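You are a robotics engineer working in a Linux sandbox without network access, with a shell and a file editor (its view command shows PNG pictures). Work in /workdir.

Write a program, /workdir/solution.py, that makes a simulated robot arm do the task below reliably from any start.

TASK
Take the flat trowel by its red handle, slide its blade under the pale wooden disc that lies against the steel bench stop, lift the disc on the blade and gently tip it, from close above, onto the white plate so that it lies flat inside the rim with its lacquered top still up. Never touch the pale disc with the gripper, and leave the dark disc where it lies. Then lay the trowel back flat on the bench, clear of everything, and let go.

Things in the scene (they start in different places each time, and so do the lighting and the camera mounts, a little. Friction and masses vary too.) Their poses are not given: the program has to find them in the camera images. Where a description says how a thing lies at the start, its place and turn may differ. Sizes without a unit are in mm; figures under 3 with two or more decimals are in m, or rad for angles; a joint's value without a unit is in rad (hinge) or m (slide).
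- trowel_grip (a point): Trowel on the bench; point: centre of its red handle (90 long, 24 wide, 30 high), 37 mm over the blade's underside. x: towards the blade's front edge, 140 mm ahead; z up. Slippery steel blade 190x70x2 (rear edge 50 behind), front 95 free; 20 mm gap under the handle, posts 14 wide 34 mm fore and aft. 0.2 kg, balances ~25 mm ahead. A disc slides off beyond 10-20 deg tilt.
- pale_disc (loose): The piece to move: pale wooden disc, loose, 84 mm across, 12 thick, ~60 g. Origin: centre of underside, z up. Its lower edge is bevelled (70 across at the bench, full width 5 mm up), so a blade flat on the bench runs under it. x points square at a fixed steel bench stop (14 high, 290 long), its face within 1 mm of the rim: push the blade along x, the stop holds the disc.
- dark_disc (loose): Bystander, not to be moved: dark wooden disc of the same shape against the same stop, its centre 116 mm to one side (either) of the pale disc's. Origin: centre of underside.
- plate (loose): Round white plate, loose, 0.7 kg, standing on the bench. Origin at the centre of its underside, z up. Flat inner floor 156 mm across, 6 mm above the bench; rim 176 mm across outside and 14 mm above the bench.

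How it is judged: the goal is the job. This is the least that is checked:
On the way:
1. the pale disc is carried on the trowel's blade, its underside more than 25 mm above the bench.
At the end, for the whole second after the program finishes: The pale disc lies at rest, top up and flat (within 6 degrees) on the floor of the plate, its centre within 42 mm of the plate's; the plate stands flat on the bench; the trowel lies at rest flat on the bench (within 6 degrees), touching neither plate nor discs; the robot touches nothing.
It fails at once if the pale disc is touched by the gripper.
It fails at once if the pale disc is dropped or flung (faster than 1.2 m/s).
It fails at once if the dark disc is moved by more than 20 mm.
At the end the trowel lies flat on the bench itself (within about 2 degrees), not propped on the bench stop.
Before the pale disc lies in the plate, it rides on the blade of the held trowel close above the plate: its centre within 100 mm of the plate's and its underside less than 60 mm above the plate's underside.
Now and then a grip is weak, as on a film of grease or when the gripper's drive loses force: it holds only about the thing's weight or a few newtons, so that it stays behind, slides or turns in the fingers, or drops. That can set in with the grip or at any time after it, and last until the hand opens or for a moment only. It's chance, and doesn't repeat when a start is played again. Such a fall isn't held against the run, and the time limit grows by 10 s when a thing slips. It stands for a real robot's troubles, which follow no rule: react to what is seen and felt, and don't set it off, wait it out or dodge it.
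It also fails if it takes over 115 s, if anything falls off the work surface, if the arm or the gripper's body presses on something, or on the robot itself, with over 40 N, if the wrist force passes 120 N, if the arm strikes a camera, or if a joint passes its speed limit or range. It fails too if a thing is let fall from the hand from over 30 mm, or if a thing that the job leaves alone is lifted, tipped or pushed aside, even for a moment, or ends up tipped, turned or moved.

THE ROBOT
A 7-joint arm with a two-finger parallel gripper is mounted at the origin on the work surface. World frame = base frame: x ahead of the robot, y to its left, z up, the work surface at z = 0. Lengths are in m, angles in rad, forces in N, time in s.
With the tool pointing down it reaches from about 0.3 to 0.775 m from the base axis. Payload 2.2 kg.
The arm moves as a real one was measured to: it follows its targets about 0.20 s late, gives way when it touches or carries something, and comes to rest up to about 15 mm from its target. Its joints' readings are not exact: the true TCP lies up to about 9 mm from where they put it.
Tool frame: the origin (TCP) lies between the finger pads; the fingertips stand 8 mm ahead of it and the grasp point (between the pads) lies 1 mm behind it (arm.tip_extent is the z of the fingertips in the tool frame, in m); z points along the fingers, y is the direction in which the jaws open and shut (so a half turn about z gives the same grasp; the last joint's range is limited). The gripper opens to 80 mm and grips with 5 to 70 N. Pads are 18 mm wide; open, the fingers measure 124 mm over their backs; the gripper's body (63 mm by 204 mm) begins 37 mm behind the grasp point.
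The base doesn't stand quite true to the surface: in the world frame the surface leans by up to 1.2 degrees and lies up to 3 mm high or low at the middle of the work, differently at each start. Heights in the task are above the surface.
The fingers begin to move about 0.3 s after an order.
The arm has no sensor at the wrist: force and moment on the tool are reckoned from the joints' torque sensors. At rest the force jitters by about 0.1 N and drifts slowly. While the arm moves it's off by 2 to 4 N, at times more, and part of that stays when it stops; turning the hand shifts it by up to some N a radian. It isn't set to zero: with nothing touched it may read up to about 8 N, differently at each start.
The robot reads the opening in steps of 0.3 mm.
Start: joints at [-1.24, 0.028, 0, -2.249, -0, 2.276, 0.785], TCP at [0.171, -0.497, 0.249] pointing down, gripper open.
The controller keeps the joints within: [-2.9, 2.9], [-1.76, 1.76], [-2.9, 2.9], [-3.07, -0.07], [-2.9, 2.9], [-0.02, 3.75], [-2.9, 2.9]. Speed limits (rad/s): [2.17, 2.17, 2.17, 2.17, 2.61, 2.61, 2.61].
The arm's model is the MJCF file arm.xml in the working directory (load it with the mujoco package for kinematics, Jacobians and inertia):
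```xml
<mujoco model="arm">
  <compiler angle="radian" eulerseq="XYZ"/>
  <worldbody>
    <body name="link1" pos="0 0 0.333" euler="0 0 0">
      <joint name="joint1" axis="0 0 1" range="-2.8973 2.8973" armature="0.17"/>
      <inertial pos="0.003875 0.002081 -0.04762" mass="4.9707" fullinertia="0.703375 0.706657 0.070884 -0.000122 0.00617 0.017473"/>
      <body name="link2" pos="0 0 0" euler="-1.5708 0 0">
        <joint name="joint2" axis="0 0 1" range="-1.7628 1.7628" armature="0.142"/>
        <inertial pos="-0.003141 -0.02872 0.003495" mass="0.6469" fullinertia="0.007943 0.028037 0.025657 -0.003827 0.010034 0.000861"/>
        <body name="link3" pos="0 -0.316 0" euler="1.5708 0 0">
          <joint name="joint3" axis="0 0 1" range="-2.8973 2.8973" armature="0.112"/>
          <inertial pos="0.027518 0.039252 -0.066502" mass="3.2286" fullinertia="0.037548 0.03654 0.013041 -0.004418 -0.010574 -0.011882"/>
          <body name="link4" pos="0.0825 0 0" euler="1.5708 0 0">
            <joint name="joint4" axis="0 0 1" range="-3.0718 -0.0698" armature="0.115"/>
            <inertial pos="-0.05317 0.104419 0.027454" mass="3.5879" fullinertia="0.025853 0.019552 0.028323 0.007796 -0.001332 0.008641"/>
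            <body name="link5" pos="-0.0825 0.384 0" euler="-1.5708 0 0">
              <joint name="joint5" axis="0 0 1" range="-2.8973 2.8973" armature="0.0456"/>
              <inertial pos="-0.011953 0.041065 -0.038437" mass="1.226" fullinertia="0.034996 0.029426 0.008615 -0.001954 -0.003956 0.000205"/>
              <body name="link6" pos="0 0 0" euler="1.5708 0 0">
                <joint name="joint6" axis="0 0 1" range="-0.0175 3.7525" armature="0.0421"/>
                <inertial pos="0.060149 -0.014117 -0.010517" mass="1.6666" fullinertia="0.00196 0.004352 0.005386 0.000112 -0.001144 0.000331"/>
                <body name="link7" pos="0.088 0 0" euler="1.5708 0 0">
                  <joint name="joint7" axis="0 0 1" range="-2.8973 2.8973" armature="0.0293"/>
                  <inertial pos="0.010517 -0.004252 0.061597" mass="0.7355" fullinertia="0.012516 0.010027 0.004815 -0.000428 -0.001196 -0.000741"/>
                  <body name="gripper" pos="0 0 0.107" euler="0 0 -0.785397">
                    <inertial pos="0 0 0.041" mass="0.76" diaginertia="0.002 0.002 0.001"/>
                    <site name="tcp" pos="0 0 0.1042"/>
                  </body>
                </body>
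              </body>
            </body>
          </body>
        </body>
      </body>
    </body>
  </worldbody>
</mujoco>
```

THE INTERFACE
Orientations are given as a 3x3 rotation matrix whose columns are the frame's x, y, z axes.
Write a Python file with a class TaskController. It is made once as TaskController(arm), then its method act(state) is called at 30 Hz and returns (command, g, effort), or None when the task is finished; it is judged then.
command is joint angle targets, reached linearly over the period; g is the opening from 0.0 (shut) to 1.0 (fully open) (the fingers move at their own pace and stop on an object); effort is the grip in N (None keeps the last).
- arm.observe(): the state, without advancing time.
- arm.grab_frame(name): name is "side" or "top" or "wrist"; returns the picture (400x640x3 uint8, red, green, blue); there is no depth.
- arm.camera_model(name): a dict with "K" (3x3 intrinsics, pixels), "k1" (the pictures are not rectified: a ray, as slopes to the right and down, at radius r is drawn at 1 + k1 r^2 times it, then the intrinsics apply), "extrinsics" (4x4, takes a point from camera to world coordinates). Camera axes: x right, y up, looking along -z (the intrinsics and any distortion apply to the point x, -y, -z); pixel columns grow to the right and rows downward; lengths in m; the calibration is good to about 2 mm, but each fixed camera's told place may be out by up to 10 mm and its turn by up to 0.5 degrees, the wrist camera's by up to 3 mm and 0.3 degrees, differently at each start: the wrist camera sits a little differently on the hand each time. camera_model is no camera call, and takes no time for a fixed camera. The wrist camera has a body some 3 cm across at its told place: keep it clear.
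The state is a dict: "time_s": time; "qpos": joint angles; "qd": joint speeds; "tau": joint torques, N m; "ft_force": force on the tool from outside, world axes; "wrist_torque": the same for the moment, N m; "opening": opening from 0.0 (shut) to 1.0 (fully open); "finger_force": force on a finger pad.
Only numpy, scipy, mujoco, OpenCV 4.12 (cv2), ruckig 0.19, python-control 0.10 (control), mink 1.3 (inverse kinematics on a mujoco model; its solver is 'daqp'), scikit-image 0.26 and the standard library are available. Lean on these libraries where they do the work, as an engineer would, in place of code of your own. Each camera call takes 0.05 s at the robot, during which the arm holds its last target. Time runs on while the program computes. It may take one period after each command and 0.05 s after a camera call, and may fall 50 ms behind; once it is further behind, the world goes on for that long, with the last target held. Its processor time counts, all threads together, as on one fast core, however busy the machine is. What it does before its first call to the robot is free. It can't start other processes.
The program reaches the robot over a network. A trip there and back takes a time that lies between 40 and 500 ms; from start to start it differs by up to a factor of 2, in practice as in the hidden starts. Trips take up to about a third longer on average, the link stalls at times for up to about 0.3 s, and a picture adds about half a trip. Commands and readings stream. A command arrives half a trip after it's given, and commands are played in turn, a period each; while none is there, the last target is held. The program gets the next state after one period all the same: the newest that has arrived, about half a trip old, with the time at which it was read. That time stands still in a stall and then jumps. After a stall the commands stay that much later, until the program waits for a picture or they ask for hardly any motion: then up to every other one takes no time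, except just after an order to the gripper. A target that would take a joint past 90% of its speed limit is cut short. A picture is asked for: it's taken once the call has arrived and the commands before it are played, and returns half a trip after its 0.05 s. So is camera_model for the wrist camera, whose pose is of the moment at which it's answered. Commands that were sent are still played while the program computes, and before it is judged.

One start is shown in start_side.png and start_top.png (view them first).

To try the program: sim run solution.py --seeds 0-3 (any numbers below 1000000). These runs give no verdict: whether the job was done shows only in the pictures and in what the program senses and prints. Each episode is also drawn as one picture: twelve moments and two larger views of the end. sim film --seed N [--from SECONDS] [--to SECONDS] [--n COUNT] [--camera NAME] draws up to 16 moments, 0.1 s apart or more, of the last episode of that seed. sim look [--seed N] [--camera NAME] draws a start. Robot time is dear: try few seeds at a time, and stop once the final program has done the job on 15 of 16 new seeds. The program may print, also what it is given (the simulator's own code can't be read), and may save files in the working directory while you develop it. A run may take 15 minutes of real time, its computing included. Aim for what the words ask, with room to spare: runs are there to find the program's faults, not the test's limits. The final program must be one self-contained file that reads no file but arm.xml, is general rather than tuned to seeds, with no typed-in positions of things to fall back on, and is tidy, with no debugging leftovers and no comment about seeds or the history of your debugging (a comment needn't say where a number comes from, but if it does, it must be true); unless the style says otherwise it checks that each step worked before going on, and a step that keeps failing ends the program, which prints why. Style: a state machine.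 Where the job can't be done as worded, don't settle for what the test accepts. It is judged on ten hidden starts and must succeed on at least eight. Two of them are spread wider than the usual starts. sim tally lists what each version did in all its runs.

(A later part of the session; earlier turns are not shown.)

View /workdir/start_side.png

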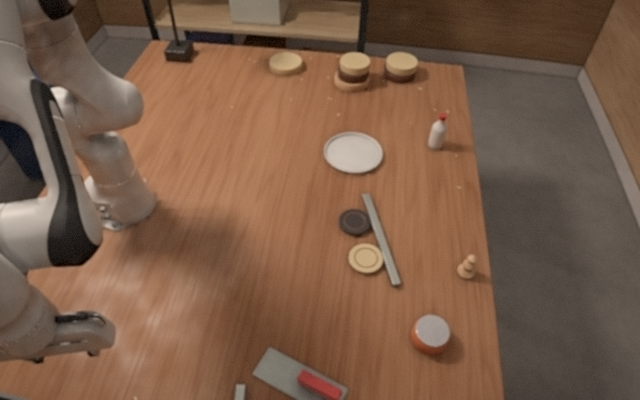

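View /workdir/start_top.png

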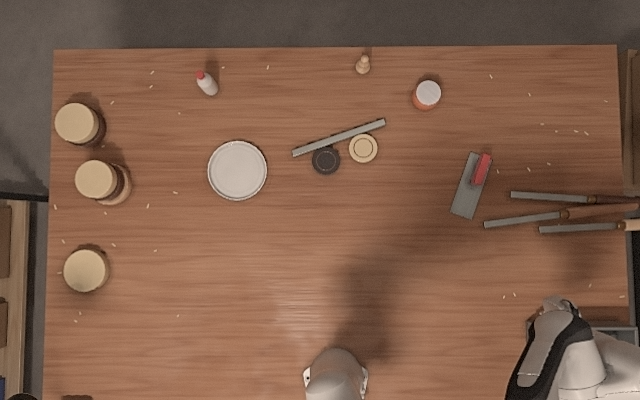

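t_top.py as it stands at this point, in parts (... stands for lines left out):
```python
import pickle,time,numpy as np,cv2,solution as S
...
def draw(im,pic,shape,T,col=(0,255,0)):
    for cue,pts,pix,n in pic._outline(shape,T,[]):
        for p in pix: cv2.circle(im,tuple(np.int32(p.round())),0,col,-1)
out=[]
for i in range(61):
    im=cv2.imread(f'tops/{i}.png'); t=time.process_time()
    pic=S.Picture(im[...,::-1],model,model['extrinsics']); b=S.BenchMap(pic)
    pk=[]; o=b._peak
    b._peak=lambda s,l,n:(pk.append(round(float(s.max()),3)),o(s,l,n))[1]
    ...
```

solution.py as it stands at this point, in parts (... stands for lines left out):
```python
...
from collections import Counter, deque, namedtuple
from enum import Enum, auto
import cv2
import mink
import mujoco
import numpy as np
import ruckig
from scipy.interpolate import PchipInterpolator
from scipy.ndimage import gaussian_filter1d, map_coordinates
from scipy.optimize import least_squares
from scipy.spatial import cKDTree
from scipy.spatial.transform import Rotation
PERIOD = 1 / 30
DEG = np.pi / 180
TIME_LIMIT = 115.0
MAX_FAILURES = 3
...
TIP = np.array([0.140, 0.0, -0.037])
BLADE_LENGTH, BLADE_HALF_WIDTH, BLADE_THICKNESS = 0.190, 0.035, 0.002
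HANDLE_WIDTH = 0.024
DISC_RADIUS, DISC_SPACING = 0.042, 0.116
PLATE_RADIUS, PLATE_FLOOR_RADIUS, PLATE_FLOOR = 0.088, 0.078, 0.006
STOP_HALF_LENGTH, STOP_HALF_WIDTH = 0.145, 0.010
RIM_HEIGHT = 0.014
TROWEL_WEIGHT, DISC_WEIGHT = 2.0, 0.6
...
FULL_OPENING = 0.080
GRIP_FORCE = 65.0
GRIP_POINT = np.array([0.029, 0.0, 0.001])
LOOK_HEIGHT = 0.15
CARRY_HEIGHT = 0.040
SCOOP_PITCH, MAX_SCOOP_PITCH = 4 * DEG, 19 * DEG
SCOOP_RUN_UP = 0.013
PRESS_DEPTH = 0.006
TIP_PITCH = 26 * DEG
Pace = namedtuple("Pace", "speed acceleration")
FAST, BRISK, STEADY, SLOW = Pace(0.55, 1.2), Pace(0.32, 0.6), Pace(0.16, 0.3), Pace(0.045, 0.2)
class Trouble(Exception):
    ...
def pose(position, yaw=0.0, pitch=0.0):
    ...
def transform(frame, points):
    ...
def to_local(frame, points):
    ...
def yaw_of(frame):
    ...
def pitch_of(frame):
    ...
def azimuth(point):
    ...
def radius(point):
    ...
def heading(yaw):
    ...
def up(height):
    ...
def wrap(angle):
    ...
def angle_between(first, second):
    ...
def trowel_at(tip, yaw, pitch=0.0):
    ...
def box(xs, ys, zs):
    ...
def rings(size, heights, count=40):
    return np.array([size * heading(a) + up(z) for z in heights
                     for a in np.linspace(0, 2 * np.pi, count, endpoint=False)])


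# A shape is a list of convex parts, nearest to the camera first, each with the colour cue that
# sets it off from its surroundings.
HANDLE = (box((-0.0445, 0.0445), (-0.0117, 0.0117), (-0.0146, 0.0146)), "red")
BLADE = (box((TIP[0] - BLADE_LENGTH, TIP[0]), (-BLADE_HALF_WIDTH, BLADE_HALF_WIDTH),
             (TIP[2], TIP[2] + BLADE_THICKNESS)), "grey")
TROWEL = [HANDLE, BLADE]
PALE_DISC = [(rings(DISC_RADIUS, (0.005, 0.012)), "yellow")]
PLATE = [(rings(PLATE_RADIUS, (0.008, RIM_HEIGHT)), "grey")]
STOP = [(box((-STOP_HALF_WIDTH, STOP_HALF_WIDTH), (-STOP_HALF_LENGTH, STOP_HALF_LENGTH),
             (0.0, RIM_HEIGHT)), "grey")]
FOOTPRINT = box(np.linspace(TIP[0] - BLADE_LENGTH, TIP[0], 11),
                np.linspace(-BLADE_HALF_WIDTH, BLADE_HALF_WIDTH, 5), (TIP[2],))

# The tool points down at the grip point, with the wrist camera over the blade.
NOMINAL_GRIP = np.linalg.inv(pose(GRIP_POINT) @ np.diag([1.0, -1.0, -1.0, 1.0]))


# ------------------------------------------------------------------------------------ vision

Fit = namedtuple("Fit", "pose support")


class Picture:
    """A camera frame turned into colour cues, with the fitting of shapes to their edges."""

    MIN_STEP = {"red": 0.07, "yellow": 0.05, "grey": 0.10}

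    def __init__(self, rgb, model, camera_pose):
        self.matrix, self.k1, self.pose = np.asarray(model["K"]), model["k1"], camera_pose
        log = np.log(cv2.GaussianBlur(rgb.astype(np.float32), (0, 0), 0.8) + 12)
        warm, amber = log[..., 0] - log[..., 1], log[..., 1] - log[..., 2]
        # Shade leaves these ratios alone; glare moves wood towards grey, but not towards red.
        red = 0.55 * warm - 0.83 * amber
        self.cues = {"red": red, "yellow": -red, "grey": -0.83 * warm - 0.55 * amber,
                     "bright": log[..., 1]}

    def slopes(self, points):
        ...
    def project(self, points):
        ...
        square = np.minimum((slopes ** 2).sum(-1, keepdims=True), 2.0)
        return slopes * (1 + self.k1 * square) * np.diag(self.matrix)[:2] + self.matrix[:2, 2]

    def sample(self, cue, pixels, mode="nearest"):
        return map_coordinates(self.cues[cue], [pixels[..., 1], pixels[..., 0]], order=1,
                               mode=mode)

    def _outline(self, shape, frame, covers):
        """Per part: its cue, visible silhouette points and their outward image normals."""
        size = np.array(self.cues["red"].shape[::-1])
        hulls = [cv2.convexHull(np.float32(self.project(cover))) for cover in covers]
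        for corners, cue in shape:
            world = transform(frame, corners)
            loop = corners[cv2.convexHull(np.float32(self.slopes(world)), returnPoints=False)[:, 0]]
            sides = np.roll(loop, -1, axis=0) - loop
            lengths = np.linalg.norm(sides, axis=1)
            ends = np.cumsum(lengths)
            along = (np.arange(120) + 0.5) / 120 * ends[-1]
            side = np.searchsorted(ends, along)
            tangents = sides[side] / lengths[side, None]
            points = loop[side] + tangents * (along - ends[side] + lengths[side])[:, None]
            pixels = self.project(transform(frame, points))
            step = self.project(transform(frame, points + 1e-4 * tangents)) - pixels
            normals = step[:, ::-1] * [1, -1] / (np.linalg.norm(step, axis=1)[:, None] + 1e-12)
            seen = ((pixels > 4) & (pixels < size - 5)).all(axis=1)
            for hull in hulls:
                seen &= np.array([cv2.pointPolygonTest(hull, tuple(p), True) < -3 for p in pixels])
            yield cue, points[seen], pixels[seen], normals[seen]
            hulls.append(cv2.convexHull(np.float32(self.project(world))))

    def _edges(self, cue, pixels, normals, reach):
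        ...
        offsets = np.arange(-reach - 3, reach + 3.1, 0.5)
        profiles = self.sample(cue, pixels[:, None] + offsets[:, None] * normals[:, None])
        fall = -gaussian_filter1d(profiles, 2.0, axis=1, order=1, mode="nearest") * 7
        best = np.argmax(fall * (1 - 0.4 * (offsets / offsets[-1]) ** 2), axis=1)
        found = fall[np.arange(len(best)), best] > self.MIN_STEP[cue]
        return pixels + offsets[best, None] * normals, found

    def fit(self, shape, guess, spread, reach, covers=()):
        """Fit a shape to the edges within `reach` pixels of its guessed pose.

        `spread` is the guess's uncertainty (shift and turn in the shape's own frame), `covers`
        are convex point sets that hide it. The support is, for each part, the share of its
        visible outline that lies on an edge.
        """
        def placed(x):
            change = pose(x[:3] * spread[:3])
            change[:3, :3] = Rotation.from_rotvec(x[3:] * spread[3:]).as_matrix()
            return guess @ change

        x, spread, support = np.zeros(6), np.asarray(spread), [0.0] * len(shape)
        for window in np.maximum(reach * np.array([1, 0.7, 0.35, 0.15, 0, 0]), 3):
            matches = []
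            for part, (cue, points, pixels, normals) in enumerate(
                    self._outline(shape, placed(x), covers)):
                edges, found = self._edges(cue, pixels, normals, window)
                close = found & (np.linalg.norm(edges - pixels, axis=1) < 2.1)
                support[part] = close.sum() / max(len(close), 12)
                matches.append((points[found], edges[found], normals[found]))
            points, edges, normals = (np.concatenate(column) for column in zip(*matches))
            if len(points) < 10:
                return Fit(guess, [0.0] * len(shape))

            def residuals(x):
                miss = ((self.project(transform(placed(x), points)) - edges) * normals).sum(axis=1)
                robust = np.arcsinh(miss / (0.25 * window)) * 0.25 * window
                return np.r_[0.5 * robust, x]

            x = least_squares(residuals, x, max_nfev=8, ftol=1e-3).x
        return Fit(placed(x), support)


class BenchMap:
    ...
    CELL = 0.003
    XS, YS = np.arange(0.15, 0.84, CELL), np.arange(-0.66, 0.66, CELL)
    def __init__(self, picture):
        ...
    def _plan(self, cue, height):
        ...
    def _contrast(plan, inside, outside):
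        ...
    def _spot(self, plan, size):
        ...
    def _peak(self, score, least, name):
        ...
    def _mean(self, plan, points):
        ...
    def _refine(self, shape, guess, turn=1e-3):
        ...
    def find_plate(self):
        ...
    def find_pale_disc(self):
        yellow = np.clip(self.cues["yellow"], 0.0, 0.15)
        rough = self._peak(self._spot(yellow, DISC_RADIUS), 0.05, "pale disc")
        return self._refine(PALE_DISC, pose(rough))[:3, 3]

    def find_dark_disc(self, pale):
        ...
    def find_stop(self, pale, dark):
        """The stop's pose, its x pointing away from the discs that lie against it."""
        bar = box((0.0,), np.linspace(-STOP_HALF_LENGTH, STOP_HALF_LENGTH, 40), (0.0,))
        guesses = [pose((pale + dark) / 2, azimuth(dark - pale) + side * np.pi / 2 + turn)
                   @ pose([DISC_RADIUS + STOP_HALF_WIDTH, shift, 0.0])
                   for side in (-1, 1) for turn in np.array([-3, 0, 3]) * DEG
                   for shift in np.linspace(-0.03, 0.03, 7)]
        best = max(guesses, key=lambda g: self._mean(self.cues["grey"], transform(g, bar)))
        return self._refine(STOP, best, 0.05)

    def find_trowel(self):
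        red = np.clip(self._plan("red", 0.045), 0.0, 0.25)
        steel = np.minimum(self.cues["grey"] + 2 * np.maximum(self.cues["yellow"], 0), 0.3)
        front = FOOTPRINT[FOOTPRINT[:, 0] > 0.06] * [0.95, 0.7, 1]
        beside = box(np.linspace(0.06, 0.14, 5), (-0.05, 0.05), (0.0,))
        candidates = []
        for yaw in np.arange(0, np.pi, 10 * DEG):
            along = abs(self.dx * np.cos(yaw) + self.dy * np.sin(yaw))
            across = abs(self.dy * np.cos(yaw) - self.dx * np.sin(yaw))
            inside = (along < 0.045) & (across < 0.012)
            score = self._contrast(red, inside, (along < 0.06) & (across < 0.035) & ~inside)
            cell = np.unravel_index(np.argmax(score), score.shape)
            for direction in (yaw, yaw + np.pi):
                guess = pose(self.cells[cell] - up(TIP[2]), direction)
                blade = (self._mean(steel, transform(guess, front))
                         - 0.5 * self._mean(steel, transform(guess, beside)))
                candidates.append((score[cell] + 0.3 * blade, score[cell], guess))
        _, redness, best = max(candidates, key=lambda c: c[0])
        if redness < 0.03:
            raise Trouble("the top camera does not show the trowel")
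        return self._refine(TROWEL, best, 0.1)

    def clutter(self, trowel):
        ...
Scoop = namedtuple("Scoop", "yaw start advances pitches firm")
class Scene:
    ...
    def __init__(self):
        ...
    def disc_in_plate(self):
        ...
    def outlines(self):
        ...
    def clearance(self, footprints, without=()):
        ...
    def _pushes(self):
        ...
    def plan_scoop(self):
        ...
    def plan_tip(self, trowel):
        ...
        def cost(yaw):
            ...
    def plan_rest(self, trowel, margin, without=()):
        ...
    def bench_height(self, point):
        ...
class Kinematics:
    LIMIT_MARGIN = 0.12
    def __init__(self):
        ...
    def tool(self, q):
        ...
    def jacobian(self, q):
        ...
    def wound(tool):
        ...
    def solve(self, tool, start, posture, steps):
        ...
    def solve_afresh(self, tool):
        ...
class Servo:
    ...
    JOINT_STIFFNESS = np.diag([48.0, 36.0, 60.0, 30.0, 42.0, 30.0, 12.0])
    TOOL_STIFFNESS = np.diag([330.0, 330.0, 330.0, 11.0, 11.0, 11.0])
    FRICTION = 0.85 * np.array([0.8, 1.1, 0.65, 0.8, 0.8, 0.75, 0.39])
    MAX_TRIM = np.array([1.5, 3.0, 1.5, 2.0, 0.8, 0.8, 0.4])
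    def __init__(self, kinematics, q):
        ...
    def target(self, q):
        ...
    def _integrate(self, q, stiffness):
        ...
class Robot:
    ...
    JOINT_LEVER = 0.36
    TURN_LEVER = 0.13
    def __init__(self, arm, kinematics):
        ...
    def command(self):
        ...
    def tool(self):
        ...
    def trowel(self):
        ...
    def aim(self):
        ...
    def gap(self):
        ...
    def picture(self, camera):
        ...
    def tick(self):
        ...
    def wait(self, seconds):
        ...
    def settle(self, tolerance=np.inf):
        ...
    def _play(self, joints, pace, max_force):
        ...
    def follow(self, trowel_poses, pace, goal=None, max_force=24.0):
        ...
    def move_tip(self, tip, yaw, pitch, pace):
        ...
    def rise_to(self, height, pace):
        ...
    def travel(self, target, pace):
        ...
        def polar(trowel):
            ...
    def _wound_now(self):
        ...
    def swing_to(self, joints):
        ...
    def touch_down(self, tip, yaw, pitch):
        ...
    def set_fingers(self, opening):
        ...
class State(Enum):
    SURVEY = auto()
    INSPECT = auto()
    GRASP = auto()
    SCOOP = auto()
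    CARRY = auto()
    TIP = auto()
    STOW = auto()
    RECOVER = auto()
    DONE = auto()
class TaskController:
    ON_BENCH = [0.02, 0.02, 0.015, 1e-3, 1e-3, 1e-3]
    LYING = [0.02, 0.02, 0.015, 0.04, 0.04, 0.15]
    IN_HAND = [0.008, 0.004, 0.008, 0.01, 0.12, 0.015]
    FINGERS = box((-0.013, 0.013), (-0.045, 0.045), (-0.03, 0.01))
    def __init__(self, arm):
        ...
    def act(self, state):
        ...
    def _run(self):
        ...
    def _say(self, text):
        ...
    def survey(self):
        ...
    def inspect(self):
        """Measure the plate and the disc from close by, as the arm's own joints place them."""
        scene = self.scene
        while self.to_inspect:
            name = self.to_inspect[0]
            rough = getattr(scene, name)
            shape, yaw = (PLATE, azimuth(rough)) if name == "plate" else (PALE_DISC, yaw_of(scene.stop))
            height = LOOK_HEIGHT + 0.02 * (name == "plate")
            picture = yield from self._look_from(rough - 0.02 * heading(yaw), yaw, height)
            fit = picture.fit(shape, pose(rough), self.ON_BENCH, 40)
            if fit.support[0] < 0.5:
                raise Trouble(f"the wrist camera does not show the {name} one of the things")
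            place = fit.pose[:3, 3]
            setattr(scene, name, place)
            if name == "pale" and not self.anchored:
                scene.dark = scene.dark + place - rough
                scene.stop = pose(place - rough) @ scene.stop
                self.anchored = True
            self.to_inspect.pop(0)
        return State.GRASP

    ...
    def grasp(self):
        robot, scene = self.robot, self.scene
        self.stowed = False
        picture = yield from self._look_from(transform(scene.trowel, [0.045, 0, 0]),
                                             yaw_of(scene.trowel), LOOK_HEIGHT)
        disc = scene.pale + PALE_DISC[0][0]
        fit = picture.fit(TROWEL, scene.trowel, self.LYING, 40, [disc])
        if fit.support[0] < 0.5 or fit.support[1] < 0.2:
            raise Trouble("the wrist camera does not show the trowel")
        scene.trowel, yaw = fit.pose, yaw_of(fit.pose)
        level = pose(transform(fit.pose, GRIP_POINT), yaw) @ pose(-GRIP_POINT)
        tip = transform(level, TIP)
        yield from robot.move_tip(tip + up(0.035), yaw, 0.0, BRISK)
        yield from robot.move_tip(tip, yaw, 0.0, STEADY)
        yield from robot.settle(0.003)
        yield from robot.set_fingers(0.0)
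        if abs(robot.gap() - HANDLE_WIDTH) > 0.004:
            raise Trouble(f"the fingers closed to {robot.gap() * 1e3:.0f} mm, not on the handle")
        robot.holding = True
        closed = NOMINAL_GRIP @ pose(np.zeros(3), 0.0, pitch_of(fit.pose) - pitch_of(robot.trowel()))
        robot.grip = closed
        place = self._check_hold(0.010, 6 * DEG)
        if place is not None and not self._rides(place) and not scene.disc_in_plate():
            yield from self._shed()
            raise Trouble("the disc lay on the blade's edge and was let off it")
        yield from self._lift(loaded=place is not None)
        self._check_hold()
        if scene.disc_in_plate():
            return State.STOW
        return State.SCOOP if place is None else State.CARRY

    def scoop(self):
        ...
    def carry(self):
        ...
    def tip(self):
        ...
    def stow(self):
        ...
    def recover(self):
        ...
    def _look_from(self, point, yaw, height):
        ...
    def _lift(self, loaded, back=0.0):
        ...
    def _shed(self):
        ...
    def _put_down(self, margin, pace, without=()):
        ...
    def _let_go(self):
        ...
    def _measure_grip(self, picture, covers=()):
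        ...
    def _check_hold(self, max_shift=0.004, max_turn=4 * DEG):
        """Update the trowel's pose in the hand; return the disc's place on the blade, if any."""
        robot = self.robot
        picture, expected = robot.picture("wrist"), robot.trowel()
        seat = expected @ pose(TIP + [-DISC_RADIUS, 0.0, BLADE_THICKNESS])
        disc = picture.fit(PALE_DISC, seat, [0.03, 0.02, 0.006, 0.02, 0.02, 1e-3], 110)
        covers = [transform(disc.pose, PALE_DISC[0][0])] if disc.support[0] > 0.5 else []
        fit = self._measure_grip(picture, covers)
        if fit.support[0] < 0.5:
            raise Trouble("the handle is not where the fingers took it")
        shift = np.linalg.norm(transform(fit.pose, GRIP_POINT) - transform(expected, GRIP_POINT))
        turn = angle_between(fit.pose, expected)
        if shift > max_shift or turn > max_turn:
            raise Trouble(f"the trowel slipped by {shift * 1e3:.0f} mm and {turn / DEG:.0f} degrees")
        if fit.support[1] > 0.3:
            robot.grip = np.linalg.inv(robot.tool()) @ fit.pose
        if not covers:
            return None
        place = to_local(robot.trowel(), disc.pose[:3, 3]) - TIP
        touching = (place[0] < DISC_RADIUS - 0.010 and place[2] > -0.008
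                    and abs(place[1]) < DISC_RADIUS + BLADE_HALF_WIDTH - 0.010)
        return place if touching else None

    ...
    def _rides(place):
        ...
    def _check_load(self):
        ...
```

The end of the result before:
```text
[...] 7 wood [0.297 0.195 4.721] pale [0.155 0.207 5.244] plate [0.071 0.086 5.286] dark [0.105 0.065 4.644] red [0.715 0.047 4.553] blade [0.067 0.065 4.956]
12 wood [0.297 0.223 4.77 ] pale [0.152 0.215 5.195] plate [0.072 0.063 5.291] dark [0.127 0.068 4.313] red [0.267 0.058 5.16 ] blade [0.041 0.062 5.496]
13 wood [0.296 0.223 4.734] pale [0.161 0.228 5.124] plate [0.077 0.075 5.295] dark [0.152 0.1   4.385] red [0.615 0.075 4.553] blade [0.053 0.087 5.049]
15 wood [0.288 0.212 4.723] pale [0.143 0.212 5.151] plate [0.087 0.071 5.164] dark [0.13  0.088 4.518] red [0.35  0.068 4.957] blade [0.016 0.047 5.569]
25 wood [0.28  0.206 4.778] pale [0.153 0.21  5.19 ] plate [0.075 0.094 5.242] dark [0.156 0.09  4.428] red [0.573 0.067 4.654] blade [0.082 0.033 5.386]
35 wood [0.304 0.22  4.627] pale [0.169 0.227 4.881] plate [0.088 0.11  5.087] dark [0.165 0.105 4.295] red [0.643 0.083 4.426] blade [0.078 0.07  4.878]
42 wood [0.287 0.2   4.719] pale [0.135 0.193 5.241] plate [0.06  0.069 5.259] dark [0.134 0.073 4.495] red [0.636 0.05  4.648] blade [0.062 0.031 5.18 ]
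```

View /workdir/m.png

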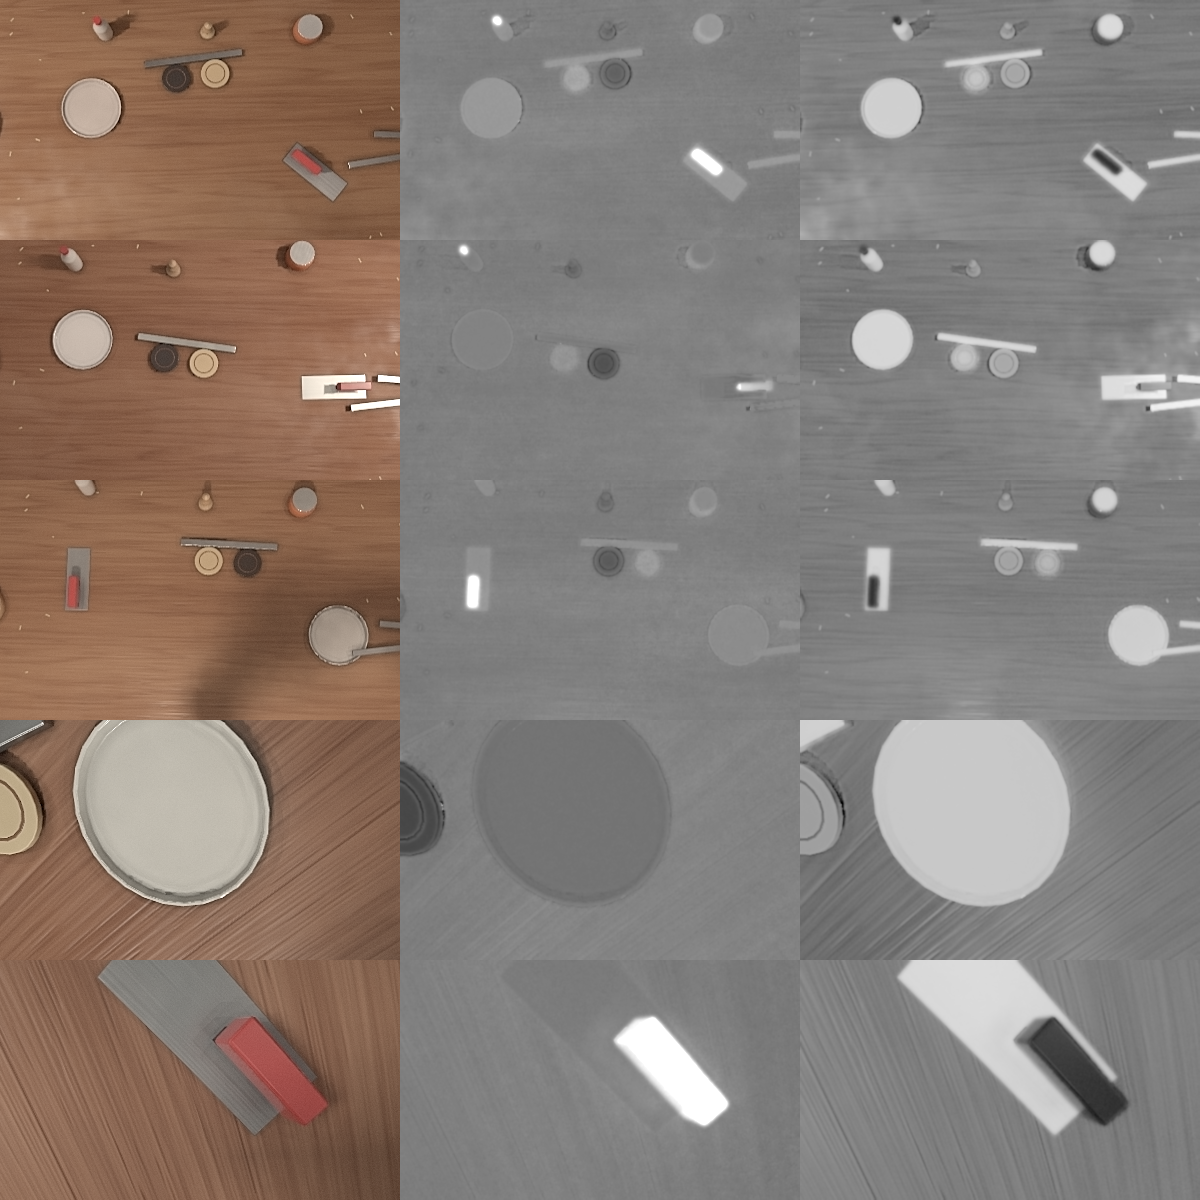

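```bash
cd /workdir; cat > ed.py <<'E'
def edit(*pairs):
    s=open('solution.py').read()
    for a,b in pairs:
        assert s.count(a)==1,(s.count(a),a)
        s=s.replace(a,b)
    open('solution.py','w').write(s)
E
python - <<'E'
from ed import edit
edit(('''"yellow": 0.05, "grey": 0.10}''','''"yellow": 0.025, "grey": 0.07}'''),
('''"red": 0.07,''','''"red": 0.04,'''),
('''        self.cues = {"red": red, "yellow": -red, "grey": -0.83 * warm - 0.55 * amber,
                     "bright": log[..., 1]}''','''        self.cues = {"red": red, "yellow": 0.06 * log[..., 1] - 0.58 * warm + 0.85 * amber,
                     "grey": -0.83 * warm - 0.55 * amber, "bright": log[..., 1]}'''),
('''    def fit(self, shape''','''    def search(self, shape, guess, span):
        """Shift a shape in its own plane, by up to `span`, to where its outline stands out most."""
        ticks = np.arange(-span, span + 1e-6, 0.004)
        shifts = box(ticks, ticks, (0.0,))
        score = np.zeros(len(shifts))
        for cue, points, _, normals in self._outline(shape, guess, (), whole=True):
            pixels = self.project(transform(guess, points[::2] + shifts[:, None]))
            step = 8 * normals[::2]
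            fall = self.sample(cue, pixels - step) - self.sample(cue, pixels + step)
            score += (np.clip(fall / self.MIN_STEP[cue], -1, 2) * self._in_view(pixels)).sum(axis=1)
        return guess @ pose(shifts[np.argmax(score)])

    def fit(self, shape'''),
('''    def _outline(self, shape, frame, covers):''','''    def _in_view(self, pixels):
        return ((pixels > 4) & (pixels < np.array(self.cues["red"].shape[::-1]) - 5)).all(axis=-1)

    def _outline(self, shape, frame, covers, whole=False):'''),
('''        size = np.array(self.cues["red"].shape[::-1])
''',''),
('''((pixels > 4) & (pixels < size - 5)).all(axis=1)''','''self._in_view(pixels) | whole'''),
('''        yellow = np.clip(self.cues["yellow"], 0.0, 0.15)
        rough = self._peak(self._spot(yellow, DISC_RADIUS), 0.05, "pale disc")''','''        rough = self._peak(self._spot(self.cues["yellow"], DISC_RADIUS), 0.04, "pale disc")'''),
('''        return self._refine(STOP, best, 0.05)''','''        stop = self._refine(STOP, best, 0.05)
        return stop @ pose([to_local(stop, pale)[0] + DISC_RADIUS + STOP_HALF_WIDTH, 0.0, 0.0])'''),
('''self.cues["grey"] + 2 * np.maximum(self.cues["yellow"], 0), 0.3)''','''self.cues["grey"] + 2 * np.maximum(self.cues["yellow"], 0), 0.25)'''),
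('''fit = picture.fit(shape, pose(rough), self.ON_BENCH, 40)''','''fit = picture.fit(shape, picture.search(shape, pose(rough), 0.04), self.ON_BENCH, 14)'''),
('''picture.fit(TROWEL, scene.trowel, self.LYING, 40, [disc])''','''picture.fit(TROWEL, picture.search(TROWEL, scene.trowel, 0.032), self.LYING, 18, [disc])'''),
('''        disc = picture.fit(PALE_DISC, seat, [0.03, 0.02, 0.006, 0.02, 0.02, 1e-3], 110)''','''        seat = picture.search(PALE_DISC, seat, 0.036)
        disc = picture.fit(PALE_DISC, seat, [0.01, 0.01, 0.006, 0.02, 0.02, 1e-3], 20)'''),
)
E
sed -i 's/pk.append(round(float(s.max()),3))/pk.append(second(s))/; s/^out=\[\]/def second(s):\n    c=np.unravel_index(s.argmax(),s.shape); z=s.copy(); z[max(c[0]-20,0):c[0]+20,max(c[1]-20,0):c[1]+20]=0; return "%.3f\/%.3f"%(s.max(),z.max())\nout=[]/' t_top.py; python t_top.py | cut -c1-100
```

View /workdir/m0.png

View /workdir/m1.png

```text
0 ['0.287/0.136', '0.088/0.086', '0.108/0.043'] t0.24 gap -0.0 skew 0 pitch 4-4 [ 0.63 -0.4 ] [0.59 
1 ['0.240/0.162', '0.099/0.083', '0.313/0.026'] t0.26 gap 0.0 skew 0 pitch 4-4 [ 0.62 -0.07] [ 0.52 
2 ['0.246/0.126', '0.086/0.084', '0.294/0.044'] t0.25 gap -0.0 skew 0 pitch 4-4 [ 0.68 -0.01] [0.46 
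3 ['0.240/0.113', '0.109/0.097', '0.114/0.051'] there is no clear way to slide the blade under the d
4 ['0.254/0.148', '0.099/0.086', '0.333/0.025'] t0.24 gap 0.0 skew 0 pitch 4-4 [ 0.65 -0.1 ] [0.58 0
5 ['0.248/0.107', '0.109/0.100', '0.281/0.015'] t0.24 gap -0.0 skew 0 pitch 4-4 [0.59 0.13] [ 0.5  -
6 ['0.201/0.106', '0.085/0.074', '0.246/0.028'] t0.24 gap 0.0 skew 0 pitch 4-4 [0.58 0.12] [0.34 0.3
7 ['0.197/0.134', '0.091/0.083', '0.190/0.021'] t0.23 gap -0.0 skew 0 pitch 4-4 [ 0.68 -0.03] [0.51 
8 ['0.258/0.122', '0.098/0.094', '0.275/0.016'] t0.25 gap -0.0 skew 0 pitch 4-4 [0.64 0.06] [0.51 0.
9 ['0.242/0.111', '0.102/0.083', '0.091/0.026'] the top camera does not show the dark disc
10 ['0.242/0.101', '0.104/0.061', '0.278/0.041'] t0.26 gap -0.0 skew 0 pitch 4-4 [ 0.69 -0.13] [0.48
11 ['0.255/0.168', '0.077/0.076', '0.123/0.079'] there is no clear way to slide the blade under the 
12 ['0.295/0.123', '0.104/0.085', '0.028/0.001'] the top camera does not show the dark disc
13 ['0.204/0.162', '0.088/0.086', '0.056/0.000'] the top camera does not show the dark disc
14 ['0.250/0.126', '0.097/0.081', '0.198/0.024'] t0.27 gap -0.0 skew 0 pitch 4-4 [ 0.57 -0.06] [ 0.5
15 ['0.204/0.181', '0.103/0.091', '0.021/-0.000'] the top camera does not show the dark disc
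16 ['0.258/0.104', '0.088/0.078', '0.320/0.029'] t0.27 gap -0.0 skew 0 pitch 4-4 [ 0.55 -0.17] [0.44
17 ['0.202/0.127', '0.088/0.084', '0.031/-0.000'] the top camera does not show the dark disc
18 ['0.231/0.127', '0.094/0.072', '0.302/0.041'] t0.26 gap -0.0 skew 0 pitch 17-7 [0.6  0.13] [0.41 
19 ['0.188/0.128', '0.087/0.072', '0.306/0.025'] t0.25 gap -0.0 skew 0 pitch 4-4 [ 0.66 -0.01] [ 0.4
20 ['0.231/0.115', '0.110/0.103', '0.014/0.000'] the top camera does not show the dark disc
21 ['0.236/0.153', '0.091/0.063', '0.213/0.010'] t0.26 gap -0.0 skew 0 pitch 4-4 [0.6  0.17] [ 0.53 
22 ['0.217/0.190', '0.113/0.106', '0.048/0.017'] the top camera does not show the dark disc
23 ['0.246/0.176', '0.099/0.064', '0.257/0.012'] t0.26 gap 0.0 skew 0 pitch 4-4 [ 0.63 -0.02] [0.62 
24 ['0.214/0.150', '0.119/0.088', '0.037/0.000'] the top camera does not show the dark disc
25 ['0.197/0.091', '0.094/0.082', '0.217/0.016'] t0.25 gap -0.0 skew 0 pitch 4-4 [ 0.65 -0.08] [0.53
26 ['0.201/0.124', '0.085/0.075', '0.148/0.078'] there is no clear way to slide the blade under the 
27 ['0.267/0.197', '0.098/0.087', '0.245/0.015'] t0.26 gap -0.0 skew 0 pitch 4-4 [ 0.68 -0.07] [0.39
28 ['0.258/0.127', '0.098/0.095', '0.059/0.000'] the top camera does not show the dark disc
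29 ['0.264/0.155', '0.098/0.086', '0.040/0.023'] the top camera does not show the dark disc
30 ['0.273/0.095', '0.098/0.069', '0.306/0.029'] t0.25 gap 0.0 skew 0 pitch 4-4 [ 0.69 -0.03] [ 0.53
31 ['0.191/0.136', '0.098/0.084', '0.256/0.022'] t0.23 gap 0.0 skew 0 pitch 4-4 [ 0.68 -0.16] [0.44 
32 ['0.228/0.140', '0.095/0.082', '0.310/0.015'] t0.25 gap -0.0 skew 0 pitch 4-4 [0.64 0.04] [0.47 0
33 ['0.276/0.100', '0.104/0.085', '0.008/-0.000'] the top camera does not show the dark disc
34 ['0.235/0.093', '0.095/0.066', '0.227/0.027'] t0.25 gap 0.0 skew 0 pitch 4-4 [0.61 0.15] [0.47 0.
35 ['0.181/0.100', '0.091/0.090', '0.231/0.030'] t0.26 gap -0.0 skew 0 pitch 4-4 [ 0.56 -0.06] [ 0.5
36 ['0.248/0.149', '0.091/0.065', '0.202/0.025'] t0.27 gap 0.0 skew 0 pitch 4-4 [ 0.58 -0.06] [ 0.47
37 ['0.198/0.140', '0.087/0.085', '0.084/0.066'] the top camera does not show the dark disc
38 ['0.245/0.161', '0.094/0.073', '0.255/0.013'] t0.27 gap 0.0 skew 0 pitch 4-4 [ 0.58 -0.04] [0.4  
39 ['0.256/0.119', '0.125/0.085', '0.022/0.000'] the top camera does not show the dark disc
40 ['0.176/0.144', '0.113/0.110', '0.011/0.007'] the top camera does not show the dark disc
41 ['0.208/0.129', '0.090/0.081', '0.197/0.012'] t0.26 gap 0.0 skew 0 pitch 4-4 [0.64 0.04] [ 0.6  -
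42 ['0.250/0.110', '0.090/0.076', '0.201/0.023'] t0.27 gap 0.0 skew 0 pitch 4-4 [ 0.65 -0.05] [0.45 
43 ['0.220/0.176', '0.105/0.082', '0.297/0.040'] t0.25 gap 0.0 skew -15 pitch 4-4 [ 0.68 -0.07] [ 0.
44 ['0.251/0.125', '0.134/0.086', '0.089/0.024'] the top camera does not show the dark disc
45 ['0.224/0.172', '0.111/0.106', '0.053/0.000'] the top camera does not show the dark disc
46 ['0.247/0.144', '0.093/0.076', '0.306/0.035'] t0.27 gap -0.0 skew 0 pitch 4-4 [ 0.59 -0.06] [0.44
47 ['0.283/0.207', '0.096/0.076', '0.316/0.015'] t0.27 gap -0.0 skew 0 pitch 4-4 [ 0.57 -0.13] [ 0.4
48 ['0.270/0.175', '0.105/0.080', '0.334/0.026'] t0.27 gap -0.0 skew 0 pitch 4-4 [0.68 0.06] [0.56 0
49 ['0.240/0.193', '0.082/0.071', '0.251/0.034'] t0.24 gap 0.0 skew 0 pitch 4-4 [ 0.68 -0.09] [ 0.46
50 ['0.250/0.103', '0.082/0.070', '0.285/0.018'] t0.26 gap 0.0 skew 0 pitch 4-4 [ 0.64 -0.08] [0.5  
51 ['0.238/0.124', '0.109/0.107', '0.101/0.060'] there is no clear way to slide the blade under the 
52 ['0.236/0.133', '0.091/0.086', '0.029/0.007'] the top camera does not show the dark disc
53 ['0.217/0.151', '0.112/0.106', '0.015/0.000'] the top camera does not show the dark disc
54 ['0.270/0.109', '0.094/0.068', '0.218/0.030'] t0.26 gap -0.0 skew 0 pitch 4-4 [ 0.56 -0.01] [0.5 
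55 ['0.232/0.165', '0.115/0.103', '0.060/-0.000'] the top camera does not show the dark disc
56 ['0.215/0.121', '0.086/0.072', '0.321/0.025'] t0.27 gap 0.0 skew 0 pitch 4-4 [ 0.71 -0.09] [0.41 
57 ['0.277/0.154', '0.106/0.074', '0.275/0.024'] t0.24 gap -0.0 skew 0 pitch 4-4 [ 0.62 -0.01] [0.41
58 ['0.199/0.142', '0.082/0.082', '0.222/0.030'] t0.24 gap -0.0 skew 0 pitch 4-4 [0.71 0.02] [ 0.59 
59 ['0.241/0.178', '0.109/0.099', '0.303/0.037'] t0.25 gap 0.0 skew 0 pitch 4-4 [ 0.66 -0.01] [ 0.45
60 ['0.213/0.105', '0.089/0.069', '0.208/0.023'] t0.25 gap -0.0 skew 0 pitch 4-4 [0.67 0.  ] [ 0.64
```

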